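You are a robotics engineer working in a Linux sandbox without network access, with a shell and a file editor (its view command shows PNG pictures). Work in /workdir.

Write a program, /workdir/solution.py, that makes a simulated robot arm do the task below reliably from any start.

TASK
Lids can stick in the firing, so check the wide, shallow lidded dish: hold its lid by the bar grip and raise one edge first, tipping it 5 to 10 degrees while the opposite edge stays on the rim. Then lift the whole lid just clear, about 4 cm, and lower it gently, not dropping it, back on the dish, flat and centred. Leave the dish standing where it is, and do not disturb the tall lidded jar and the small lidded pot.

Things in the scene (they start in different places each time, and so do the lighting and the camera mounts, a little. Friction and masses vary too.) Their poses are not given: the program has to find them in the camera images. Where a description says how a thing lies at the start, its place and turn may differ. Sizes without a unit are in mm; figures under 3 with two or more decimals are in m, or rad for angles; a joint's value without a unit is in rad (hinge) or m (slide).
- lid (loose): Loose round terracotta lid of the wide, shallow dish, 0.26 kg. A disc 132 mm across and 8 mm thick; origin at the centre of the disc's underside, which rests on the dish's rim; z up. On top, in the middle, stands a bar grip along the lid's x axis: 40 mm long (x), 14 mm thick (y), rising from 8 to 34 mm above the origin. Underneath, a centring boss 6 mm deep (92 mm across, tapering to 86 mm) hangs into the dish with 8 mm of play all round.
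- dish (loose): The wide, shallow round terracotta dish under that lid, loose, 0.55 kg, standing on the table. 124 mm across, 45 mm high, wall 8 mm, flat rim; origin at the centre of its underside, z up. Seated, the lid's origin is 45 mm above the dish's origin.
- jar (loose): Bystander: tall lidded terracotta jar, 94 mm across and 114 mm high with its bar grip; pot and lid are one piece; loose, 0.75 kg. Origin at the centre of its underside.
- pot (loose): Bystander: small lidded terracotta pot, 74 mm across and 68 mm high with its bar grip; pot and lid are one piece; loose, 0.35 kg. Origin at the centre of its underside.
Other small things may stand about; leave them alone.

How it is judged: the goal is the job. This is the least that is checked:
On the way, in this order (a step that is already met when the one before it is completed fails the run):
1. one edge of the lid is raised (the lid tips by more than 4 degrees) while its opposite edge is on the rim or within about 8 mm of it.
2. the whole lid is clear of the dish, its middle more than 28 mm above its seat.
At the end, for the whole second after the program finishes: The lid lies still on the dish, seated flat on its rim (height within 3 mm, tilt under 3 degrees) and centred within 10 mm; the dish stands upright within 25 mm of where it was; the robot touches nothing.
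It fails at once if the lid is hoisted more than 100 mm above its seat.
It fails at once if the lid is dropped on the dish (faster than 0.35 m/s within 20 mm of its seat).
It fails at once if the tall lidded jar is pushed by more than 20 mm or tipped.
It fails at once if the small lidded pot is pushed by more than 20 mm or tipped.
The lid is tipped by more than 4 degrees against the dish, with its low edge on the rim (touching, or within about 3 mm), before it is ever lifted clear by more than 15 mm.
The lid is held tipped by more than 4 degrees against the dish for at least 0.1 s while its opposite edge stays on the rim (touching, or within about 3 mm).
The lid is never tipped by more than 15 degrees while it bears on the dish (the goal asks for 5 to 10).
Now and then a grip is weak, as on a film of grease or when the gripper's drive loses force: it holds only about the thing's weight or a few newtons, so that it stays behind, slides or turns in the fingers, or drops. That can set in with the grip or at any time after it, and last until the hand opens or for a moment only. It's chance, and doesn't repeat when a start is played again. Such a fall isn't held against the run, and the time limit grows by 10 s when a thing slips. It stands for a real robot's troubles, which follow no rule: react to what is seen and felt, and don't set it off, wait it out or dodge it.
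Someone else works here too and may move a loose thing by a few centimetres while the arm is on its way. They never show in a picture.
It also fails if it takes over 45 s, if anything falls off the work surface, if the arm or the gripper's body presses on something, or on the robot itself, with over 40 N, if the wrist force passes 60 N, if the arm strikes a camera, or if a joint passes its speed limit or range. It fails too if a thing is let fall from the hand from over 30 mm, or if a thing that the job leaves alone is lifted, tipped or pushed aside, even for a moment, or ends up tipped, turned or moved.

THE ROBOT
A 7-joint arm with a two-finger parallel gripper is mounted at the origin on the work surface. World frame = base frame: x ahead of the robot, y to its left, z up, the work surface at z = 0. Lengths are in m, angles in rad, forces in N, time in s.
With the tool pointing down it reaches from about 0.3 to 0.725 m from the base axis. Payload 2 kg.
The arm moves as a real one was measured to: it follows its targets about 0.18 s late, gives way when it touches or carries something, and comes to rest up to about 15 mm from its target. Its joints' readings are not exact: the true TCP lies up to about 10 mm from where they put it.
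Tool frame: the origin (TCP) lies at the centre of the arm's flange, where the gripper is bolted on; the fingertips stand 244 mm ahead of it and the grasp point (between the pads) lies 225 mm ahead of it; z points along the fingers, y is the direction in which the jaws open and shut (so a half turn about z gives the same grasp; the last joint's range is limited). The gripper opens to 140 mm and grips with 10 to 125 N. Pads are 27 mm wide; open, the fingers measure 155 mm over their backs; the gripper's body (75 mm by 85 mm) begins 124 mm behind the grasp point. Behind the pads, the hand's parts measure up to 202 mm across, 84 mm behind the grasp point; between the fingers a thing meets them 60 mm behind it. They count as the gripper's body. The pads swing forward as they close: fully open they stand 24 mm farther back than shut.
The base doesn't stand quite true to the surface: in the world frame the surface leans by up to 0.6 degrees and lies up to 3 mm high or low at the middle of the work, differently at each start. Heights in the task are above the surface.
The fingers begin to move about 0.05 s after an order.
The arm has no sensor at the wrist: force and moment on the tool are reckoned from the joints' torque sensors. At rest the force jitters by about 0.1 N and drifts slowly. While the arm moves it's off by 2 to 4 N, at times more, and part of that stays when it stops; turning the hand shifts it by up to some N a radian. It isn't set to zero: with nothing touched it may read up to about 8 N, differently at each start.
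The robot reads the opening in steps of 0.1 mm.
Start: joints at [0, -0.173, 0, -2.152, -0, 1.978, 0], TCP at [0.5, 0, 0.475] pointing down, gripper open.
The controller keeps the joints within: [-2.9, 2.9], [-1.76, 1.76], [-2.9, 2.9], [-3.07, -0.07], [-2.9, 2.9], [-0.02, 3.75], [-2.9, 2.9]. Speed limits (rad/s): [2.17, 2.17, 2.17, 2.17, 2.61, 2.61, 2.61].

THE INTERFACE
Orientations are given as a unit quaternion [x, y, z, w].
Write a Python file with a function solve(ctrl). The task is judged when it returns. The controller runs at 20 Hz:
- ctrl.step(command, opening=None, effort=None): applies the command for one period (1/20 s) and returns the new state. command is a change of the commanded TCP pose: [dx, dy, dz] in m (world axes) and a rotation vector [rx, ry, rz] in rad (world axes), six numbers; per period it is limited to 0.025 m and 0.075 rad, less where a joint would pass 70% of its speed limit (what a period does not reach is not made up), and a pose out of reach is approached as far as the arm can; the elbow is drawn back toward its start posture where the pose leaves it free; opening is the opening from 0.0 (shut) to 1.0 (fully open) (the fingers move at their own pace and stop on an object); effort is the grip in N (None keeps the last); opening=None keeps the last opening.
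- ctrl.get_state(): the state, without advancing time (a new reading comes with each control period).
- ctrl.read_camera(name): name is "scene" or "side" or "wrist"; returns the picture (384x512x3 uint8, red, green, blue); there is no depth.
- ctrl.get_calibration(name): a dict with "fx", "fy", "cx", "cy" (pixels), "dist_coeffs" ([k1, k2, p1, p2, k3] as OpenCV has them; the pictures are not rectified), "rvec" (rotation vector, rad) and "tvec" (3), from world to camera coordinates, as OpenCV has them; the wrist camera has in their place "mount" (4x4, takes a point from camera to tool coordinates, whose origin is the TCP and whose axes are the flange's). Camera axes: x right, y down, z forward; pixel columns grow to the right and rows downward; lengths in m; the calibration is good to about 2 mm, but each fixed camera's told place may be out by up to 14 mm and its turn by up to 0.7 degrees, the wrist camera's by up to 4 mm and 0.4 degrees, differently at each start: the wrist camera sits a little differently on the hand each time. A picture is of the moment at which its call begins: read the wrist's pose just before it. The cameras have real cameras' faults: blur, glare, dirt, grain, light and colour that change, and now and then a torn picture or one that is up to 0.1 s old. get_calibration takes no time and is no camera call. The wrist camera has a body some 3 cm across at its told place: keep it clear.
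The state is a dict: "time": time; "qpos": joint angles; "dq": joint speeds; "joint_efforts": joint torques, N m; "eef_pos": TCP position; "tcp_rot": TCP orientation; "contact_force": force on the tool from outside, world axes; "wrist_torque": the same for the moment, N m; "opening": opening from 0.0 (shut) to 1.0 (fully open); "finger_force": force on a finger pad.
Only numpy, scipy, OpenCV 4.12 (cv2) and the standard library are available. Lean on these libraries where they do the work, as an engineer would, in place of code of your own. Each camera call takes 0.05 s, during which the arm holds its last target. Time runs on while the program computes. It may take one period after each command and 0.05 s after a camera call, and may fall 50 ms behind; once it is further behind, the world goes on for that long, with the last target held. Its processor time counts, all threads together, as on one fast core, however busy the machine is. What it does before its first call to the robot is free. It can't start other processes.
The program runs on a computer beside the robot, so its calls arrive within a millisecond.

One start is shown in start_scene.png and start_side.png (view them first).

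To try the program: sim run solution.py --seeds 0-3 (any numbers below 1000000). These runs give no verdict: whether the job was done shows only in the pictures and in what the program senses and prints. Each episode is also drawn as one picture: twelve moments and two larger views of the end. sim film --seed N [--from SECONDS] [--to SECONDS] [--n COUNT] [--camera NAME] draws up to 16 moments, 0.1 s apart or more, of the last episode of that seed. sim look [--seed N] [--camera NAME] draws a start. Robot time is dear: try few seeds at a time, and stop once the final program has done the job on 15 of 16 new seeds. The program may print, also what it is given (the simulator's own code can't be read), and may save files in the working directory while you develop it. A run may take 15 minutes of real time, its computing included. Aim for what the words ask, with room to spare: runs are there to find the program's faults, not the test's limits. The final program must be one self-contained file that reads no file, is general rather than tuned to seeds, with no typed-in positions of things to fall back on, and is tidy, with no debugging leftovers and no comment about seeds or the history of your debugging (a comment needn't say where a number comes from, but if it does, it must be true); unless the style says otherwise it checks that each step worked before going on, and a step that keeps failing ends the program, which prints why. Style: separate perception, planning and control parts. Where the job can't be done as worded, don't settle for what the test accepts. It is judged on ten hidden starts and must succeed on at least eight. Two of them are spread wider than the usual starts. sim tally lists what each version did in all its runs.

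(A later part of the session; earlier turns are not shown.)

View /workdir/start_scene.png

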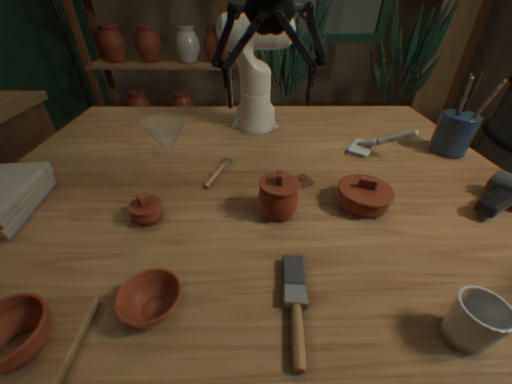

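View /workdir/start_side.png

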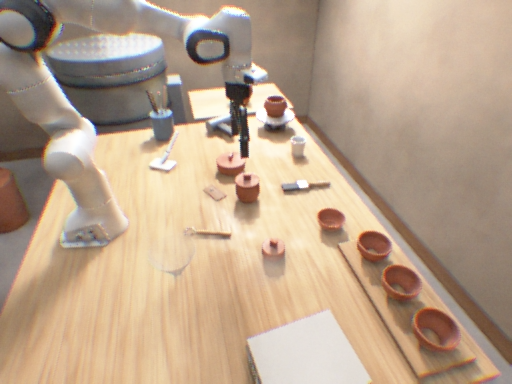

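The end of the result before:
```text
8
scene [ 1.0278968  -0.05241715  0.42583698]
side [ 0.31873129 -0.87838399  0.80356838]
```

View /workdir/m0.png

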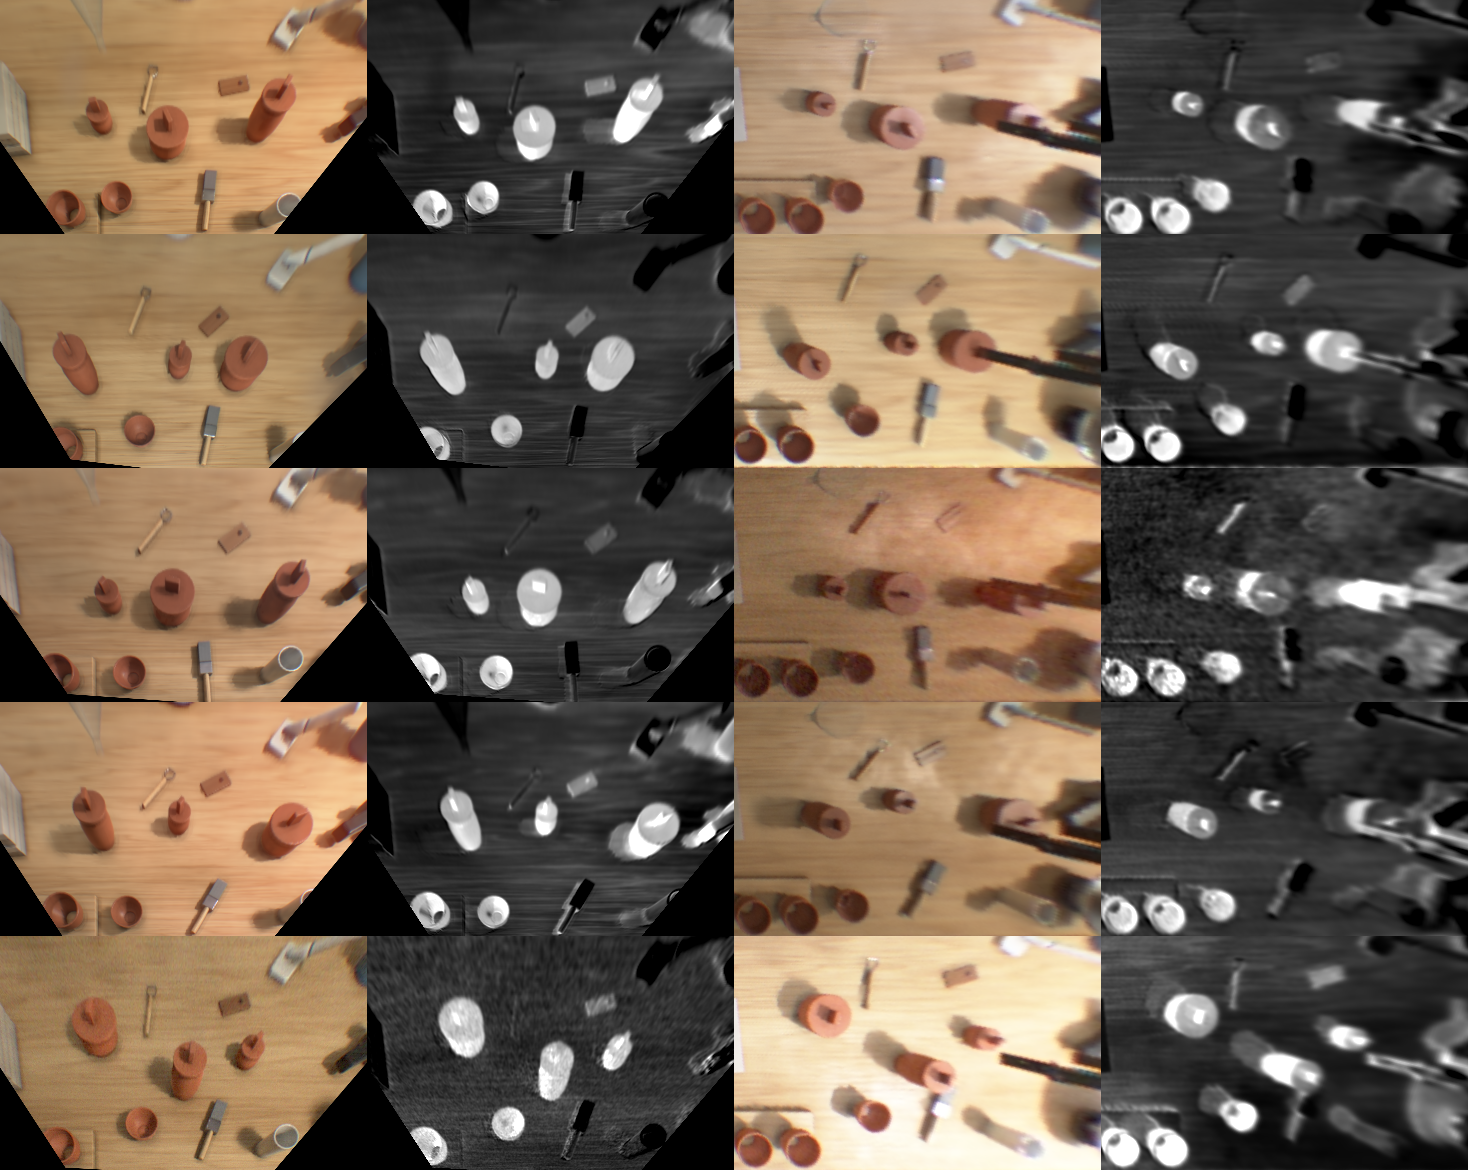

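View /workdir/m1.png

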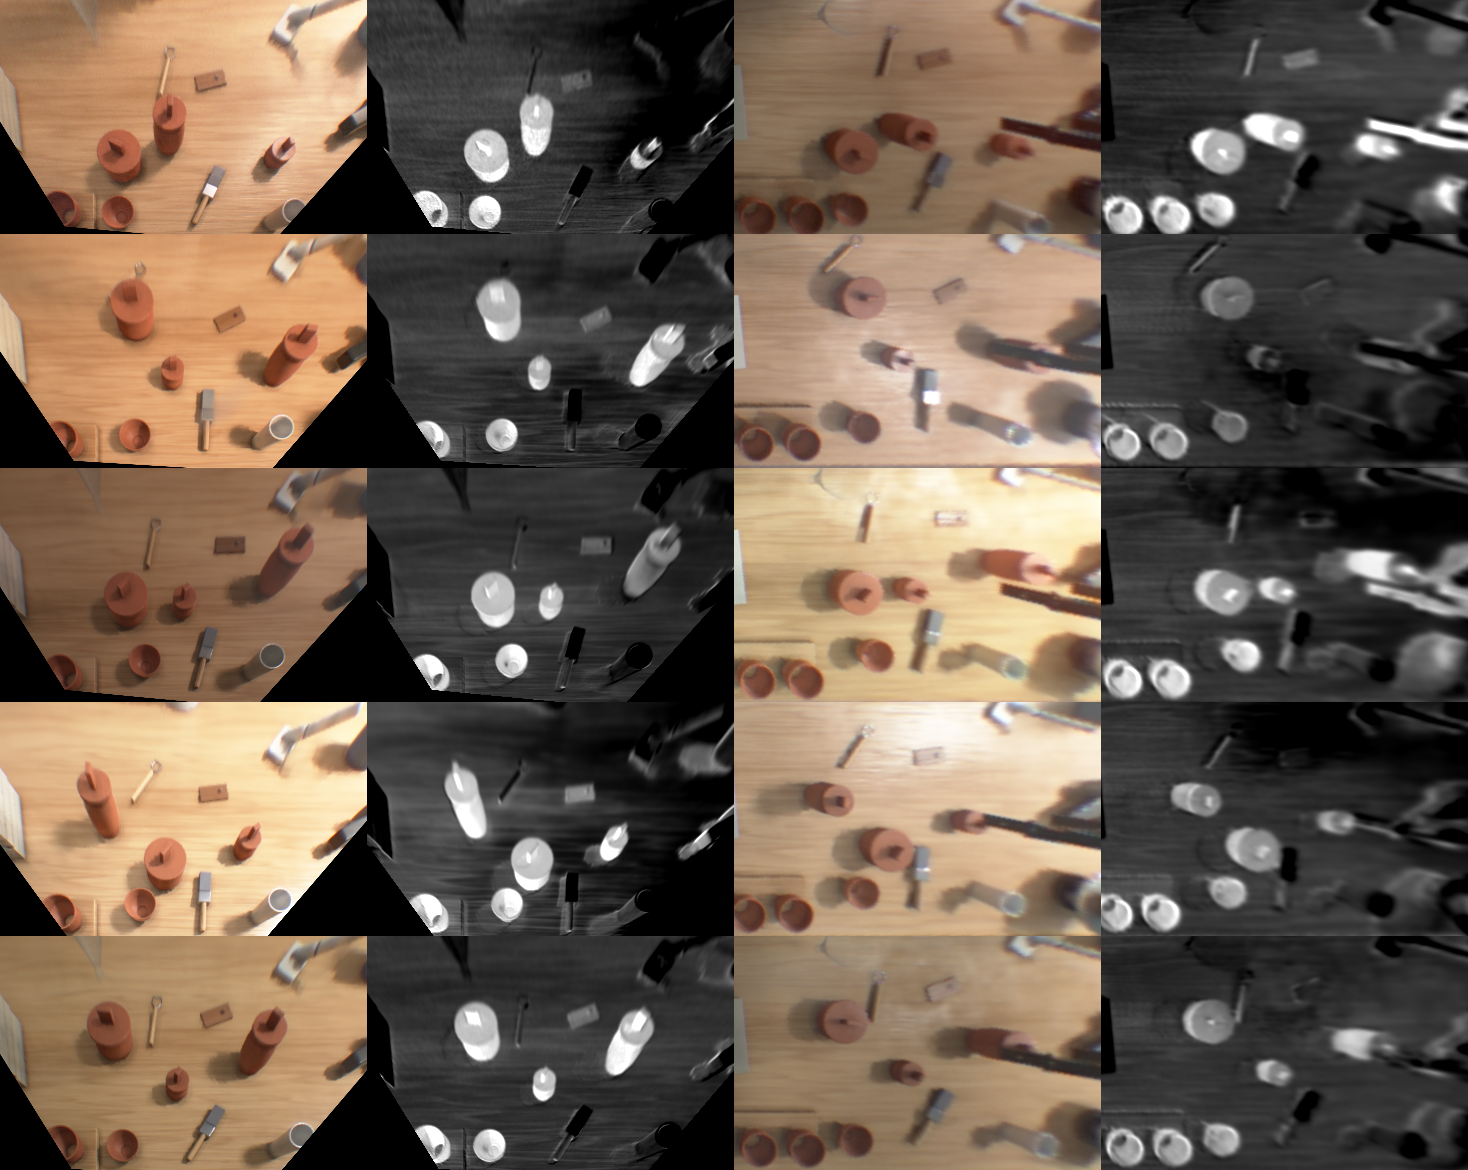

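```bash
cd /workdir; cat > per.py <<'E'
import cv2
import numpy as np
from scipy.optimize import least_squares
from scipy.spatial.transform import Rotation

LID_RADIUS = 0.066
LID_THICKNESS = 0.008
DISH_RADIUS = 0.062
DISH_HEIGHT = 0.045
LID_TOP = DISH_HEIGHT + LID_THICKNESS
BAR_LENGTH, BAR_WIDTH, BAR_HEIGHT = 0.040, 0.014, 0.026
DISH_OUTLINE = ((0.056, 0.0), (LID_RADIUS, DISH_HEIGHT), (LID_RADIUS, LID_TOP))
JAR_OUTLINE = ((0.037, 0.0), (0.046, 0.045), (0.047, 0.088))

class View:
    def __init__(self, image, calibration, tool=None):
        self.image = image.astype(np.float32)
        c = calibration
        self.matrix = np.array([[c["fx"], 0, c["cx"]], [0, c["fy"], c["cy"]], [0, 0, 1]])
        self.distortion = np.asarray(c["dist_coeffs"], float)
        if tool is None:
            self.rot = Rotation.from_rotvec(c["rvec"]).as_matrix().T
            self.pos = -self.rot @ np.asarray(c["tvec"])
        else:
            pose = tool @ np.asarray(c["mount"])
            self.rot, self.pos = pose[:3, :3], pose[:3, 3]

    def project(self, points):
        local = (points - self.pos) @ self.rot
        x, y = local[..., 0] / local[..., 2], local[..., 1] / local[..., 2]
        k1, k2, p1, p2, k3 = self.distortion
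        r2 = x * x + y * y
        g = 1 + r2 * (k1 + r2 * (k2 + r2 * k3))
        u = x * g + 2 * p1 * x * y + p2 * (r2 + 2 * x * x)
        v = y * g + p1 * (r2 + 2 * y * y) + 2 * p2 * x * y
        return np.stack([u, v], -1) * np.diag(self.matrix)[:2] + self.matrix[:2, 2]

    def sample(self, plane, points):
        uv = self.project(points).astype(np.float32)
        return cv2.remap(plane, uv, None, cv2.INTER_LINEAR, borderValue=(np.nan,)*4)

def grid(xs, ys, z):
    x, y = np.meshgrid(xs, ys, indexing="ij")
    return np.stack([x, y, np.full_like(x, z)], -1)

def log_red(view, blur=1.0):
    s = cv2.GaussianBlur(view.image, (0, 0), blur) + 4
    return np.log(s[..., 0] / s[..., 1])

def outline_scores(view, outline, xs, ys):
    cell = xs[1]-xs[0]
    top = outline[-1][1]
    pad = 0.15
    gx = np.arange(xs[0]-pad, xs[-1]+pad, cell); gy = np.arange(ys[0]-pad, ys[-1]+pad, cell)
    red = view.sample(log_red(view), grid(gx, gy, top))
    red = np.clip((red - np.nanmedian(red)) / 0.3, -0.3, 1)
    red = np.nan_to_num(red, nan=0.5).astype('f4')
    places = grid(xs, ys, 0)[..., :2].astype('f4')
    scales = [(view.pos[2]-top)/(view.pos[2]-z) for _, z in outline]
    cam = view.pos[:2].astype('f4')
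    centres = np.stack([cam + np.float32(s)*(places-cam) for s in scales])
    radii = np.array([r*s for (r,_),s in zip(outline,scales)],'f4')
    origin=np.array([gx[0],gy[0]],'f4')
    def at(p):
        q=((p-origin)/np.float32(cell)).astype('f4')
        return cv2.remap(red,q[...,1],q[...,0],cv2.INTER_LINEAR)
    tot=0
    A=np.linspace(0,2*np.pi,24,endpoint=False)
    for a in A:
        d=np.array([np.cos(a),np.sin(a)],'f4')
        k=np.argmax(centres@d+radii[:,None,None],0)
        p=np.take_along_axis(centres,k[None,...,None],0)[0]+radii[k][...,None]*d
        tot=tot+np.clip(at(p-0.006*d)-at(p+0.006*d),-0.2,0.5)
    return tot/len(A)/0.5
E
cat > t2.py <<'E'
import pickle,glob,time
from per import *
xs=np.arange(0.25,0.85,0.005); ys=np.arange(-0.5,0.5,0.005)
def peaks(s,n=3):
    s=s.copy();o=[]
    for _ in range(n):
        i,j=np.unravel_index(s.argmax(),s.shape);o.append((round(xs[i],3),round(ys[j],3),round(float(s[i,j]),2)))
        cv2.circle(s,(int(j),int(i)),16,-1,-1)
    return ' '.join('(%.3f %.3f %.2f)'%p for p in o)
for f in sorted(glob.glob('data/start_*.pkl')):
    d=pickle.load(open(f,'rb'));print(f)
    for nm,ol in(('dish',DISH_OUTLINE),('jar',JAR_OUTLINE)):
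      for n in('scene','side'):
        t=time.time();s=outline_scores(View(d['img'][n][0],d['cal'][n]),ol,xs,ys).astype('f4')
        print(' ',nm,n,peaks(s),round(time.time()-t,2))
E
python3 t2.py
```

```text
data/start_1799213402360.pkl
  dish scene (0.580 -0.050 0.99) (0.500 0.280 0.50) (0.810 -0.195 0.44) 0.03
  dish side (0.585 -0.045 0.65) (0.560 0.290 0.48) (0.835 -0.340 0.40) 0.03
  jar scene (0.540 0.255 0.96) (0.605 -0.050 0.77) (0.835 -0.330 0.62) 0.03
  jar side (0.835 -0.355 0.63) (0.835 -0.490 0.61) (0.585 -0.065 0.58) 0.03
data/start_1799213402532.pkl
  dish scene (0.565 0.190 0.92) (0.565 -0.325 0.60) (0.750 -0.145 0.34) 0.03
  dish side (0.555 0.180 0.72) (0.570 -0.315 0.52) (0.820 -0.360 0.39) 0.03
  jar scene (0.595 -0.315 0.96) (0.815 -0.125 0.56) (0.585 0.180 0.54) 0.03
  jar side (0.575 -0.335 1.00) (0.840 -0.495 0.68) (0.810 -0.380 0.65) 0.03
data/start_1799213470800.pkl
  dish scene (0.570 -0.035 1.00) (0.550 0.310 0.58) (0.800 -0.405 0.37) 0.03
  dish side (0.580 -0.040 0.63) (0.815 -0.495 0.40) (0.595 0.320 0.39) 0.03
  jar scene (0.575 0.290 0.99) (0.595 -0.040 0.86) (0.830 -0.150 0.59) 0.03
  jar side (0.770 -0.215 0.61) (0.815 -0.375 0.60) (0.570 -0.060 0.55) 0.03
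data/start_1799213470863.pkl
  dish scene (0.565 0.320 0.91) (0.530 -0.270 0.59) (0.810 -0.395 0.41) 0.03
  dish side (0.555 0.320 0.54) (0.570 -0.270 0.49) (0.845 -0.150 0.44) 0.03
  jar scene (0.560 -0.260 1.00) (0.590 0.295 0.79) (0.845 -0.160 0.61) 0.03
  jar side (0.550 -0.280 0.90) (0.825 -0.500 0.61) (0.815 -0.375 0.61) 0.03
data/start_1799213470966.pkl
  dish scene (0.445 -0.270 0.99) (0.585 0.015 0.69) (0.725 -0.145 0.42) 0.03
  dish side (0.440 -0.270 0.98) (0.615 0.040 0.65) (0.725 -0.150 0.47) 0.03
  jar scene (0.610 0.010 1.00) (0.790 -0.120 0.59) (0.465 -0.260 0.52) 0.03
  jar side (0.605 0.015 0.81) (0.715 -0.170 0.72) (0.820 -0.500 0.71) 0.03
data/start_1799213471047.pkl
  dish scene (0.650 -0.195 1.00) (0.555 -0.045 0.66) (0.825 -0.395 0.35) 0.03
  dish side (0.655 -0.185 0.96) (0.600 -0.010 0.63) (0.835 -0.485 0.42) 0.03
  jar scene (0.580 -0.040 0.99) (0.675 -0.190 0.82) (0.830 -0.200 0.48) 0.03
  jar side (0.590 -0.035 0.98) (0.655 -0.205 0.86) (0.835 -0.490 0.64) 0.03
data/start_1799213474504.pkl
  dish scene (0.400 -0.155 0.94) (0.540 0.335 0.53) (0.770 -0.170 0.36) 0.03
  dish side (0.390 -0.155 0.55) (0.805 -0.345 0.39) (0.830 -0.500 0.37) 0.03
  jar scene (0.565 0.315 0.96) (0.820 -0.135 0.63) (0.445 -0.145 0.51) 0.03
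  jar side (0.830 -0.480 0.60) (0.805 -0.365 0.59) (0.385 -0.170 0.52) 0.03
data/start_1799213474635.pkl
  dish scene (0.575 -0.175 1.00) (0.450 0.325 0.48) (0.795 -0.390 0.35) 0.03
  dish side (0.575 -0.170 0.82) (0.840 -0.350 0.44) (0.840 -0.495 0.42) 0.03
  jar scene (0.485 0.300 0.87) (0.600 -0.170 0.81) (0.800 -0.115 0.59) 0.03
  jar side (0.575 -0.195 0.72) (0.820 -0.495 0.63) (0.820 -0.355 0.59) 0.03
data/start_1799213474792.pkl
  dish scene (0.670 -0.055 1.00) (0.480 -0.255 0.50) (0.810 -0.395 0.38) 0.03
  dish side (0.645 -0.070 0.81) (0.475 -0.245 0.45) (0.815 -0.370 0.44) 0.03
  jar scene (0.510 -0.250 0.96) (0.690 -0.055 0.89) (0.830 -0.125 0.67) 0.03
  jar side (0.485 -0.270 0.87) (0.640 -0.090 0.81) (0.840 -0.365 0.63) 0.03
data/start_1799213474832.pkl
  dish scene (0.460 -0.225 1.00) (0.490 0.250 0.60) (0.810 -0.395 0.40) 0.03
  dish side (0.455 -0.215 0.68) (0.845 -0.145 0.43) (0.820 -0.335 0.40) 0.03
  jar scene (0.525 0.230 1.00) (0.495 -0.210 0.59) (0.845 -0.170 0.57) 0.03
  jar side (0.465 -0.235 0.66) (0.840 -0.480 0.62) (0.790 -0.215 0.58) 0.03
```

```bash
cd /workdir; cat per.py > probe1.py; cat >> probe1.py <<'E'

import pickle,time
def pose_of(s):
    T=np.eye(4);T[:3,:3]=Rotation.from_quat(s['tcp_rot']).as_matrix();T[:3,3]=s['eef_pos'];return T
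def down(yaw): return Rotation.from_euler('z',yaw)*Rotation.from_euler('x',np.pi)
def solve(ctrl):
    log=[];views=[]
    cal={n:ctrl.get_calibration(n) for n in('scene','side','wrist')}
    C={'p':np.array([0.5,0,0.475]),'R':down(0)}
    def step(p,R,op=None):
        s=ctrl.step(np.r_[p-C['p'],(R*C['R'].inv()).as_rotvec()],op)
        C['p'],C['R']=p,R
        log.append((p,R.as_quat(),s));return s
    def move(p,R,T,op=None,wait=0.6):
        p0,R0=C['p'],C['R'];rv=(R*R0.inv()).as_rotvec();n=int(T*20)
        for i in range(1,n+1):
            u=i/n;u=u*u*(3-2*u)
            step(p0+u*(p-p0),Rotation.from_rotvec(u*rv)*R0,op)
        for i in range(int(wait*20)):step(p,R,op)
    def look():
        s=ctrl.get_state();im=ctrl.read_camera('wrist');views.append((s,im));return View(im,cal['wrist'],pose_of(s))
    def best(v,ol,xs,ys):
        s=outline_scores(v,ol,xs,ys);i,j=np.unravel_index(s.argmax(),s.shape);print(xs[i],ys[j],s.max());return np.array([xs[i],ys[j]])
    c=best(View(ctrl.read_camera('scene'),cal['scene']),DISH_OUTLINE,np.arange(.25,.85,.005),np.arange(-.5,.5,.005))
    move(np.r_[c,0.43],down(0),1.6)
    g=np.arange(-.07,.07,.002)
    c=best(look(),((LID_RADIUS,LID_TOP),),c[0]+g,c[1]+g);look()
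    move(np.r_[c,0.37],down(0.9),1.3)
    c=best(look(),((LID_RADIUS,LID_TOP),),c[0]+g,c[1]+g);look()
    move(np.r_[c,0.36],down(0.9),0.3,0.35);look()
    move(np.r_[c,0.36],down(0.9),0.1,0.1);look()
    move(np.r_[c,0.315],down(0.9),1.0,0.6);look()
    f0=ctrl.get_state()['contact_force'][2]
    for i in range(90):
        s=step(C['p']-[0,0,0.0005],C['R'])
        if s['contact_force'][2]-f0>12:break
    look()
    for i in range(30): step(C['p']+[0,0,0.0005],C['R'])
    pickle.dump(dict(log=log,views=views,cal=cal),open(f'/workdir/data/p1_{int(time.time()*1000)}.pkl','wb'))
E
sim run probe1.py --seeds 1,4,5 || true; cat > t3.py <<'E'
import pickle,glob
from per import *
import matplotlib
E
python3 t3.py
```

```text
seed 1: ran (14.9 s)
  peaks (forces smoothed over 0.04 s; joint_speed as a share of its limit): {'wrist_N': 14.34, 'joint_speed': 0.38}
  printed:
    0.5650000000000003 0.1900000000000006 0.92045164
    0.5590000000000004 0.18400000000000066 1.0
    0.5590000000000004 0.18800000000000072 1.0
seed 4: ran (14.25 s)
  peaks (forces smoothed over 0.04 s; joint_speed as a share of its limit): {'wrist_N': 12.21, 'joint_speed': 0.39}
  printed:
    0.5700000000000003 -0.03499999999999959 1.0
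    0.5840000000000003 -0.04499999999999954 1.0
    0.5840000000000003 -0.044999999999999485 1.0
seed 5: ran (14.7 s)
  peaks (forces smoothed over 0.04 s; joint_speed as a share of its limit): {'wrist_N': 12.52, 'joint_speed': 0.39}
  printed:
    0.4450000000000002 -0.2699999999999998 0.99053997
    0.4330000000000002 -0.27599999999999975 1.0
    0.4350000000000003 -0.2799999999999997 1.0
seed 1 drawn, picture: /workdir/pics/film_13_1.png
seed 4 drawn, picture: /workdir/pics/film_13_4.png
seed 5 drawn, picture: /workdir/pics/film_13_5.png
3 run
Traceback (most recent call last):
  File "/workdir/t3.py", line 3, in <module>
    import matplotlib
ModuleNotFoundError: No module named 'matplotlib'
```

```bash
cd /workdir; cat > t3.py <<'E'
import pickle,glob
from per import *
np.set_printoptions(precision=1,suppress=True,linewidth=200)
rows=[]
for k,f in enumerate(sorted(glob.glob('data/p1_*.pkl'))):
    d=pickle.load(open(f,'rb'))
    rows.append(np.hstack([d['views'][i][1] for i in (0,2,4,5,7)]))
    if k<2:
      print(f)
      for i,(p,q,s) in enumerate(d['log']):
        if i%(4 if i<165 else 3)==0:
            er=(Rotation.from_quat(s['tcp_rot'])*Rotation.from_quat(q).inv()).as_rotvec()
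            print('%.2f'%s['time'],p*1e3,(s['eef_pos']-p)*1e3,'z %.1f'%(s['eef_pos'][2]*1e3),np.degrees(er),s['contact_force'],'%.3f'%s['opening'])
cv2.imwrite('m0.png',np.vstack(rows)[...,::-1])
E
python3 t3.py
```

View /workdir/m0.png

View /workdir/pics/film_13_4.png

```text
data/p1_1799213565286.pkl
0.10 [500.2  -0.1 474.9] [-0.1  0.1  1. ] z 475.9 [-0.  -0.1  0. ] [-4.6 -1.3 -1. ] 1.000
0.30 [504.6  -2.3 472. ] [-4.5  2.3  3.8] z 475.8 [ 0.  -0.1 -0. ] [-4.3 -1.5 -0.8] 1.000
0.50 [513.5  -6.7 466.3] [-12.4   6.6   7.1] z 473.4 [ 0.   0.1 -0. ] [-3.3  0.8 -0.3] 1.000
0.70 [525.3 -12.6 458.8] [-18.    9.2   8.2] z 467.0 [ 0.   0.1 -0.4] [-3.6  0.7 -1. ] 1.000
0.90 [538.3 -19.1 450.4] [-19.7  10.    8.4] z 458.8 [ 0.1  0.1 -1. ] [-2.   0.  -1.4] 1.000
1.10 [550.9 -25.4 442.3] [-19.3  10.1   7.8] z 450.1 [ 0.1  0.1 -1.3] [-4.3 -0.8 -0.5] 1.000
1.30 [561.4 -30.7 435.5] [-17.2   9.1   6.5] z 442.0 [ 0.   0.1 -1.4] [-4.2 -0.3 -0.1] 1.000
1.50 [568.3 -34.1 431.1] [-13.4   7.4   4.2] z 435.3 [-0.   0.2 -1.4] [-3.3 -0.9 -0.8] 1.000
1.70 [570. -35. 430.] [-8.   5.2  1.1] z 431.1 [-0.   0.3 -1.4] [-3.  -0.2 -2.4] 1.000
1.90 [570. -35. 430.] [-5.4  4.4  0.1] z 430.1 [-0.1  0.3 -1.3] [-4.5 -0.2 -0.9] 1.000
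2.10 [570. -35. 430.] [-5.1  4.3  0.7] z 430.7 [-0.1  0.2 -1.3] [-3.9 -0.5 -0.8] 1.000
2.40 [570.1 -35.  429.7] [-5.1  4.2  1.1] z 430.8 [-0.1  0.2 -1.6] [-4.6  0.1 -0.5] 1.000
2.60 [571.4 -36.  424.2] [-6.3  4.9  6.3] z 430.5 [-0.1  0.2 -5.3] [-4.2  0.9  0.1] 1.000
2.80 [573.9 -37.8 413.4] [-7.1  5.5 12.7] z 426.1 [-0.1  0.2 -9.5] [-2.2 -0.   0.5] 1.000
3.00 [577. -40. 400.] [-6.1  5.2 15.6] z 415.6 [ -0.1   0.3 -12. ] [-3.3 -1.  -0.6] 1.000
3.20 [580.1 -42.2 386.6] [-4.4  4.8 15.3] z 401.9 [ -0.1   0.3 -12.4] [-1.9 -1.1 -0.6] 1.000
3.40 [582.6 -44.  375.8] [-2.6  4.3 12.8] z 388.6 [ -0.1   0.4 -10.7] [-1.2 -1.4 -0.2] 1.000
3.60 [583.9 -45.  370.3] [-0.9  3.3  7.9] z 378.2 [ 0.   0.4 -6.8] [-0.2 -0.8 -0.2] 1.000
3.80 [584. -45. 370.] [0.4 2.2 3.2] z 373.2 [ 0.1  0.5 -2.8] [-1.9 -0.7 -0.4] 1.000
4.00 [584. -45. 370.] [0.5 2.2 2.9] z 372.9 [ 0.1  0.5 -1.8] [-1.5 -0.8 -0.8] 1.000
4.20 [584. -45. 370.] [0.5 2.2 3. ] z 373.0 [ 0.1  0.4 -1.5] [-1.5 -1.3 -0.3] 1.000
4.50 [584. -45. 365.] [0.6 2.2 7.9] z 372.9 [ 0.1  0.4 -1.5] [-1.  -1.5 -0.8] 0.841
4.70 [584. -45. 360.] [ 1.6  2.1 10.1] z 370.1 [ 0.1  0.4 -1.5] [-2.3 -1.4 -0.5] 0.484
4.90 [584. -45. 360.] [2.8 2.  4.8] z 364.8 [ 0.1  0.5 -1.5] [-0.  -0.9 -1.3] 0.350
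5.10 [584. -45. 360.] [2.9 2.  4. ] z 364.0 [ 0.1  0.5 -1.5] [-1.4 -0.4 -1.2] 0.350
5.35 [584. -45. 360.] [3. 2. 4.] z 364.0 [ 0.1  0.5 -1.5] [-1.2 -0.9 -0.9] 0.350
5.55 [584. -45. 360.] [3.  2.  4.1] z 364.1 [ 0.1  0.5 -1.5] [-1.3 -0.6 -0.7] 0.100
5.75 [584. -45. 360.] [3. 2. 4.] z 364.0 [ 0.1  0.5 -1.5] [-1.4 -0.3 -1.1] 0.100
5.95 [584. -45. 360.] [3. 2. 4.] z 364.0 [ 0.1  0.5 -1.5] [-1.5 -0.4 -1. ] 0.100
6.20 [584.  -45.  357.3] [3.  2.  6.8] z 364.1 [ 0.1  0.5 -1.5] [-1.2 -0.4 -1.1] 0.260
6.40 [584.  -45.  347.3] [ 3.   2.  14.7] z 362.0 [ 0.1  0.4 -1.5] [-1.9 -2.9  0.5] 0.595
6.60 [584.  -45.  334.1] [ 2.9  2.  17.9] z 352.0 [ 0.1  0.4 -1.5] [-0.5 -1.8  0.7] 0.600
6.80 [584. -45. 322.] [ 3.1  2.  15.5] z 337.5 [ 0.1  0.5 -1.5] [-1.5 -1.3 -0.6] 0.600
7.00 [584.  -45.  315.3] [3.4 2.  9.7] z 325.0 [ 0.1  0.5 -1.5] [-1.8 -2.1 -0.3] 0.600
7.20 [584. -45. 315.] [3.6 2.  4. ] z 319.0 [ 0.1  0.5 -1.5] [ 0.2 -1.7 -1.2] 0.600
7.40 [584. -45. 315.] [3.7 2.  3.7] z 318.7 [ 0.1  0.5 -1.5] [ 0.2 -0.8 -0.4] 0.600
7.60 [584. -45. 315.] [3.8 2.  3.7] z 318.7 [ 0.1  0.5 -1.5] [-0.1 -0.9 -1.1] 0.600
7.85 [584.  -45.  313.5] [3.8 2.  5.2] z 318.7 [ 0.1  0.5 -1.5] [ 0.2 -0.8 -1.3] 0.600
8.05 [584.  -45.  311.5] [3.7 2.  6.9] z 318.4 [ 0.1  0.4 -1.5] [ 0.1 -0.  -1.6] 0.600
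8.25 [584.  -45.  309.5] [3.4 2.  7.2] z 316.7 [ 0.1  0.4 -1.5] [-0.2  0.3 -0.5] 0.600
8.45 [584.  -45.  307.5] [3.4 2.  6.9] z 314.4 [ 0.1  0.4 -1.5] [-1.5 -0.4 -1.5] 0.600
8.65 [584.  -45.  305.5] [3.5 2.  6.8] z 312.3 [ 0.1  0.4 -1.5] [-0.8 -2.6 -0.8] 0.600
8.70 [584. -45. 305.] [3.5 2.  6.9] z 311.9 [ 0.1  0.4 -1.5] [-0.8 -2.3 -0.7] 0.600
8.85 [584.  -45.  303.5] [3.5 2.  6.9] z 310.4 [ 0.1  0.4 -1.5] [-1.9 -3.3 -1.1] 0.600
9.00 [584. -45. 302.] [3.5 2.  6.9] z 308.9 [ 0.1  0.4 -1.5] [-1.1 -2.  -0.9] 0.600
9.15 [584.  -45.  300.5] [3.5 2.  6.9] z 307.4 [ 0.1  0.4 -1.5] [-1.  -0.7  0.6] 0.600
9.30 [584. -45. 299.] [3.5 2.  6.9] z 305.9 [ 0.1  0.4 -1.5] [-2.2 -2.1 -0.2] 0.600
9.45 [584.  -45.  297.5] [3.5 2.  6.9] z 304.4 [ 0.1  0.4 -1.5] [-1.5 -2.   1.1] 0.600
9.60 [584. -45. 296.] [3.5 2.  6.8] z 302.8 [ 0.1  0.4 -1.5] [-1.1 -2.4  0.2] 0.600
9.75 [584.  -45.  294.5] [3.5 2.  6.9] z 301.4 [ 0.1  0.4 -1.5] [-0.6 -2.3 -1. ] 0.600
9.90 [584. -45. 293.] [3.6 2.  6.9] z 299.9 [ 0.1  0.4 -1.5] [-1.3 -2.  -0.3] 0.600
10.05 [584.  -45.  291.5] [3.6 2.  6.8] z 298.3 [ 0.1  0.4 -1.5] [-2.2 -0.5 -1.5] 0.600
10.20 [584. -45. 290.] [3.6 2.  7.9] z 297.9 [ 0.1  0.4 -1.5] [-3.4 -0.4  3.3] 0.600
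10.35 [584.  -45.  288.5] [3.6 2.  9.4] z 297.9 [ 0.1  0.4 -1.5] [-3.6 -1.   3.4] 0.600
10.50 [584. -45. 287.] [ 3.6  2.  10.9] z 297.9 [ 0.1  0.4 -1.5] [-3.9 -1.3  3.9] 0.600
10.65 [584.  -45.  285.5] [ 3.5  2.  12.3] z 297.8 [ 0.1  0.4 -1.5] [-4.4 -1.1  5. ] 0.600
10.80 [584. -45. 284.] [ 3.5  2.  13.8] z 297.8 [ 0.1  0.4 -1.5] [-4.8 -1.1  6. ] 0.600
10.95 [584.  -45.  282.5] [ 3.5  2.  15.3] z 297.8 [ 0.1  0.4 -1.5] [-5.3 -0.6  7.3] 0.600
11.10 [584. -45. 281.] [ 3.5  2.  16.7] z 297.7 [ 0.1  0.4 -1.5] [-5.8 -0.6  8.4] 0.600
11.25 [584.  -45.  279.5] [ 3.5  2.  18.2] z 297.7 [ 0.1  0.4 -1.5] [-6.3 -0.5  9.6] 0.600
11.40 [584. -45. 278.] [ 3.4  2.  19.7] z 297.7 [ 0.1  0.4 -1.5] [-6.9 -0.4 10.8] 0.600
11.60 [584.  -45.  279.5] [ 3.4  2.  18.1] z 297.6 [ 0.1  0.4 -1.5] [-7.1 -0.4 11.5] 0.600
11.75 [584. -45. 281.] [ 3.4  2.  16.6] z 297.6 [ 0.1  0.4 -1.5] [-7.2 -0.4 11.5] 0.600
11.90 [584.  -45.  282.5] [ 3.4  2.  15.2] z 297.7 [ 0.1  0.4 -1.5] [-6.9 -0.4 10.8] 0.600
12.05 [584. -45. 284.] [ 3.4  2.  13.7] z 297.7 [ 0.1  0.4 -1.5] [-6.7 -0.3 10.2] 0.600
12.20 [584.  -45.  285.5] [ 3.4  2.  12.2] z 297.7 [ 0.1  0.4 -1.5] [-6.4 -0.2  9.3] 0.600
12.35 [584. -45. 287.] [ 3.4  2.  10.7] z 297.7 [ 0.1  0.4 -1.5] [-6.2 -0.   8.6] 0.600
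12.50 [584.  -45.  288.5] [3.4 2.  9.3] z 297.8 [ 0.1  0.4 -1.5] [-6.   0.   7.9] 0.600
12.65 [584. -45. 290.] [3.4 2.  7.8] z 297.8 [ 0.1  0.4 -1.5] [-5.8  0.2  7.2] 0.600
12.80 [584.  -45.  291.5] [3.4 2.  6.3] z 297.8 [ 0.1  0.4 -1.5] [-5.8 -0.2  6.5] 0.600
12.95 [584. -45. 293.] [3.4 2.  4.9] z 297.9 [ 0.1  0.4 -1.5] [-5.8 -0.   5.7] 0.600
data/p1_1799213565412.pkl
0.10 [499.8  -0.8 474.9] [0.2 0.8 1. ] z 475.9 [ 0.  -0.1  0. ] [-0.2 -2.7 -0.9] 1.000
0.30 [496.4 -17.7 472. ] [ 3.7 16.9  3.8] z 475.9 [ 0.  -0.1 -0.1] [ 0.  -2.7 -1.1] 1.000
0.50 [489.4 -52.1 466.3] [10.2 35.6  8.8] z 475.2 [ 0.2 -0.  -1.1] [ 1.9 -0.8 -1.9] 1.000
0.70 [480.1 -97.5 458.8] [14.8 42.8 10.7] z 469.5 [ 0.4  0.5 -1.6] [ 1.2 -2.3  0.1] 1.000
0.90 [ 469.9 -147.6  450.4] [15.4 43.9 11.4] z 461.8 [ 0.5  0.5 -1.9] [ 1.9 -4.3 -1.6] 1.000
1.10 [ 460.  -196.2  442.3] [12.1 41.9 12.8] z 455.1 [ 0.6  0.3 -2. ] [ 1.1 -4.5  1.1] 1.000
1.30 [ 451.7 -236.9  435.5] [ 7.6 35.9 11.3] z 446.8 [ 0.7  0.  -2. ] [ 1.7 -3.2 -1.2] 1.000
1.50 [ 446.4 -263.3  431.1] [ 1.3 25.7  5.6] z 436.7 [ 0.6 -0.  -1.9] [-0.9 -3.4 -1.5] 1.000
1.70 [ 445. -270.  430.] [-3.8 10.4  1.1] z 431.1 [ 0.4  0.1 -1.7] [-0.5 -3.  -1.6] 1.000
1.90 [ 445. -270.  430.] [-4.3  4.4  0.3] z 430.3 [ 0.3  0.1 -1.5] [ 0.7 -3.2 -1.1] 1.000
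2.10 [ 445. -270.  430.] [-3.4  5.3  0.8] z 430.8 [ 0.2  0.1 -1.3] [-0.2 -3.  -1.7] 1.000
2.40 [ 444.9 -270.   429.7] [-3.2  5.6  1.4] z 431.1 [ 0.1  0.1 -1.5] [ 0.3 -3.4 -0.7] 1.000
2.60 [ 443.8 -270.6  424.2] [-2.2  5.9  6.6] z 430.8 [ 0.1  0.2 -5.3] [ 0.4 -3.9 -0.2] 1.000
2.80 [ 441.7 -271.7  413.4] [ 0.9  5.4 13.8] z 427.2 [-0.1  0.3 -9.4] [-0.1 -3.7  0.6] 1.000
3.00 [ 439. -273.  400.] [ 4.9  3.4 18. ] z 418.0 [ -0.2   0.4 -11.9] [ 0.7 -3.9 -0.5] 1.000
3.20 [ 436.3 -274.3  386.6] [ 6.4  2.4 17.2] z 403.8 [ -0.3   0.6 -12.2] [ 0.6 -3.3 -1.3] 1.000
3.40 [ 434.2 -275.4  375.8] [ 6.1  1.9 14.2] z 390.0 [ -0.4   0.8 -10.4] [ 0.2 -4.5 -1.7] 1.000
3.60 [ 433.1 -276.   370.3] [4.9 1.3 9.4] z 379.7 [-0.4  0.8 -6.5] [-0.6 -3.5 -0.4] 1.000
3.80 [ 433. -276.  370.] [3.7 0.8 4.8] z 374.8 [-0.4  0.9 -2.4] [-0.6 -6.1 -0.3] 1.000
4.00 [ 433. -276.  370.] [3.7 0.8 4.6] z 374.6 [-0.4  0.9 -1.4] [-1.3 -5.5  0.3] 1.000
4.20 [ 433. -276.  370.] [3.8 0.9 4.7] z 374.7 [-0.4  0.9 -1.2] [-1.1 -5.5  0.3] 1.000
4.50 [ 434. -278.  365.] [2.7 2.8 9.7] z 374.7 [-0.4  0.9 -1.1] [-0.4 -4.8  0.7] 0.841
4.70 [ 435. -280.  360.] [ 2.1  3.1 10.9] z 370.9 [-0.6  0.8 -1.1] [-0.2 -5.   0.1] 0.484
4.90 [ 435. -280.  360.] [2.8 1.2 4.9] z 364.9 [-0.6  1.  -1.1] [-0.8 -4.6 -1.3] 0.350
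5.10 [ 435. -280.  360.] [3.  1.2 4. ] z 364.0 [-0.6  1.  -1.1] [-1.  -3.2  0.2] 0.350
5.35 [ 435. -280.  360.] [3.1 1.2 4. ] z 364.0 [-0.6  1.  -1. ] [-0.7 -3.6  0.8] 0.350
5.55 [ 435. -280.  360.] [3.1 1.2 4. ] z 364.0 [-0.6  1.  -1.1] [-0.3 -3.9  0.2] 0.100
5.75 [ 435. -280.  360.] [3.1 1.2 4. ] z 364.0 [-0.6  1.  -1.1] [-0.2 -4.1  0.3] 0.100
5.95 [ 435. -280.  360.] [3.  1.2 4. ] z 364.0 [-0.6  1.  -1.1] [-0.3 -4.1  0.3] 0.100
6.20 [ 435.  -280.   357.3] [3.1 1.2 6.7] z 364.0 [-0.6  1.  -1.1] [-0.5 -4.1  0.3] 0.260
6.40 [ 435.  -280.   347.3] [ 3.2  1.1 14.8] z 362.2 [-0.6  0.9 -1. ] [-1.  -3.  -0.1] 0.595
6.60 [ 435.  -280.   334.1] [ 3.2  1.2 18.2] z 352.4 [-0.7  0.9 -1. ] [ 0.  -4.6 -1.5] 0.600
6.80 [ 435. -280.  322.] [ 3.4  1.1 16. ] z 338.0 [-0.7  1.  -1. ] [-0.3 -5.6 -0.5] 0.600
7.00 [ 435.  -280.   315.3] [ 3.6  1.  10.2] z 325.5 [-0.7  1.1 -0.9] [-1.2 -4.  -1.4] 0.600
7.20 [ 435. -280.  315.] [3.9 0.8 4.3] z 319.3 [-0.7  1.1 -0.9] [-1.3 -5.3 -0.7] 0.600
7.40 [ 435. -280.  315.] [4.  0.7 3.9] z 318.9 [-0.7  1.1 -0.9] [-1.4 -5.7 -0.8] 0.600
7.60 [ 435. -280.  315.] [4.  0.6 3.9] z 318.9 [-0.7  1.1 -0.9] [-1.5 -5.4 -1.3] 0.600
7.85 [ 435.  -280.   313.5] [4.  0.6 5.4] z 318.9 [-0.7  1.  -0.9] [-1.7 -5.8 -1.6] 0.600
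8.05 [ 435.  -280.   311.5] [3.9 0.7 7.1] z 318.6 [-0.7  1.  -0.9] [-1.3 -5.2 -0.8] 0.600
8.25 [ 435.  -280.   309.5] [3.8 0.8 7.3] z 316.8 [-0.7  1.  -0.9] [-1.1 -3.9 -0.1] 0.600
8.45 [ 435.  -280.   307.5] [3.8 0.8 7.1] z 314.6 [-0.7  1.  -0.9] [-0.  -4.  -0.4] 0.600
8.65 [ 435.  -280.   305.5] [3.8 0.8 7. ] z 312.5 [-0.7  1.  -0.9] [ 0.5 -4.3  0.3] 0.600
8.70 [ 435. -280.  305.] [3.8 0.8 7. ] z 312.0 [-0.7  1.  -0.9] [ 0.2 -4.8  0.7] 0.600
8.85 [ 435.  -280.   303.5] [3.9 0.8 7. ] z 310.5 [-0.7  1.  -0.9] [-1.2 -5.3  0.8] 0.600
9.00 [ 435. -280.  302.] [3.9 0.8 7. ] z 309.0 [-0.7  1.  -0.9] [-0.9 -4.9 -0.4] 0.600
9.15 [ 435.  -280.   300.5] [3.9 0.8 7. ] z 307.5 [-0.7  1.  -0.9] [ 0.  -3.2  1.4] 0.600
9.30 [ 435. -280.  299.] [3.9 0.8 7. ] z 306.0 [-0.6  1.  -0.9] [-0.2 -4.2  1.7] 0.600
9.45 [ 435.  -280.   297.5] [3.9 0.7 7. ] z 304.5 [-0.6  1.  -0.9] [-0.4 -4.7  0.3] 0.600
9.60 [ 435. -280.  296.] [3.9 0.7 7. ] z 303.0 [-0.6  1.  -0.9] [-0.7 -5.   0.6] 0.600
9.75 [ 435.  -280.   294.5] [3.9 0.7 7. ] z 301.5 [-0.6  1.  -0.9] [-0.  -4.3  0.1] 0.600
9.90 [ 435. -280.  293.] [3.9 0.7 7. ] z 300.0 [-0.6  1.  -0.9] [-0.7 -4.  -0.1] 0.600
10.05 [ 435.  -280.   291.5] [3.9 0.7 7. ] z 298.5 [-0.6  1.  -0.9] [ 0.4 -4.6 -0.8] 0.600
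10.20 [ 435. -280.  290.] [3.9 0.7 7. ] z 297.0 [-0.6  1.  -0.9] [ 0.1 -4.5 -0.6] 0.600
10.35 [ 435.  -280.   288.5] [3.9 0.7 7. ] z 295.5 [-0.6  1.  -0.9] [ 0.1 -4.6 -0.3] 0.600
10.50 [ 435. -280.  287.] [4.  0.7 6.9] z 293.9 [-0.6  1.  -0.9] [-0.2 -2.5 -1. ] 0.600
10.65 [ 435.  -280.   285.5] [4.  0.7 7. ] z 292.5 [-0.6  1.  -0.9] [-0.7 -4.4 -0.4] 0.600
10.80 [ 435. -280.  284.] [4.  0.7 7.4] z 291.4 [-0.6  0.9 -0.9] [-1.9 -3.9  4.5] 0.600
10.95 [ 435.  -280.   282.5] [4.  0.7 8.9] z 291.4 [-0.6  0.9 -0.9] [-1.9 -3.8  4.6] 0.600
11.10 [ 435. -280.  281.] [ 4.   0.7 10.4] z 291.4 [-0.6  0.9 -0.9] [-2.  -3.7  4.8] 0.600
11.25 [ 435.  -280.   279.5] [ 3.9  0.7 11.8] z 291.3 [-0.6  0.9 -0.9] [-2.4 -3.6  6.1] 0.600
11.40 [ 435. -280.  278.] [ 3.9  0.7 13.3] z 291.3 [-0.6  0.9 -0.9] [-2.7 -2.9  6.9] 0.600
11.55 [ 435.  -280.   276.5] [ 3.9  0.6 14.8] z 291.3 [-0.6  0.9 -0.9] [-3.2 -2.7  8.3] 0.600
11.70 [ 435. -280.  275.] [ 3.8  0.7 16.2] z 291.2 [-0.6  0.9 -0.9] [-3.8 -1.9  9.9] 0.600
11.85 [ 435.  -280.   273.5] [ 3.8  0.7 17.7] z 291.2 [-0.6  0.9 -0.9] [-4.9 -1.9 11. ] 0.600
12.05 [ 435. -280.  275.] [ 3.8  0.7 16.1] z 291.1 [-0.6  0.9 -0.9] [-5.  -1.7 11.6] 0.600
12.20 [ 435.  -280.   276.5] [ 3.8  0.7 14.6] z 291.1 [-0.6  0.9 -0.9] [-5.  -1.7 11.5] 0.600
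12.35 [ 435. -280.  278.] [ 3.8  0.7 13.2] z 291.2 [-0.6  0.9 -0.9] [-5.2 -1.8 10.7] 0.600
12.50 [ 435.  -280.   279.5] [ 3.8  0.6 11.7] z 291.2 [-0.6  0.9 -0.9] [-4.8 -2.   9.8] 0.600
12.65 [ 435. -280.  281.] [ 3.8  0.6 10.2] z 291.2 [-0.6  0.9 -0.9] [-4.9 -2.2  9.4] 0.600
12.80 [ 435.  -280.   282.5] [3.8 0.6 8.7] z 291.2 [-0.6  0.9 -0.9] [-3.9 -3.   8. ] 0.600
12.95 [ 435. -280.  284.] [3.8 0.6 7.3] z 291.3 [-0.6  0.9 -0.9] [-3.9 -2.9  7.1] 0.600
13.10 [ 435.  -280.   285.5] [3.8 0.6 5.8] z 291.3 [-0.6  0.9 -0.9] [-3.8 -3.   6.2] 0.600
13.25 [ 435. -280.  287.] [3.8 0.6 4.3] z 291.3 [-0.6  0.8 -0.9] [-3.7 -3.4  5.4] 0.600
13.40 [ 435.  -280.   288.5] [3.8 0.6 2.8] z 291.3 [-0.6  0.8 -0.9] [-3.5 -3.4  4.5] 0.600
```

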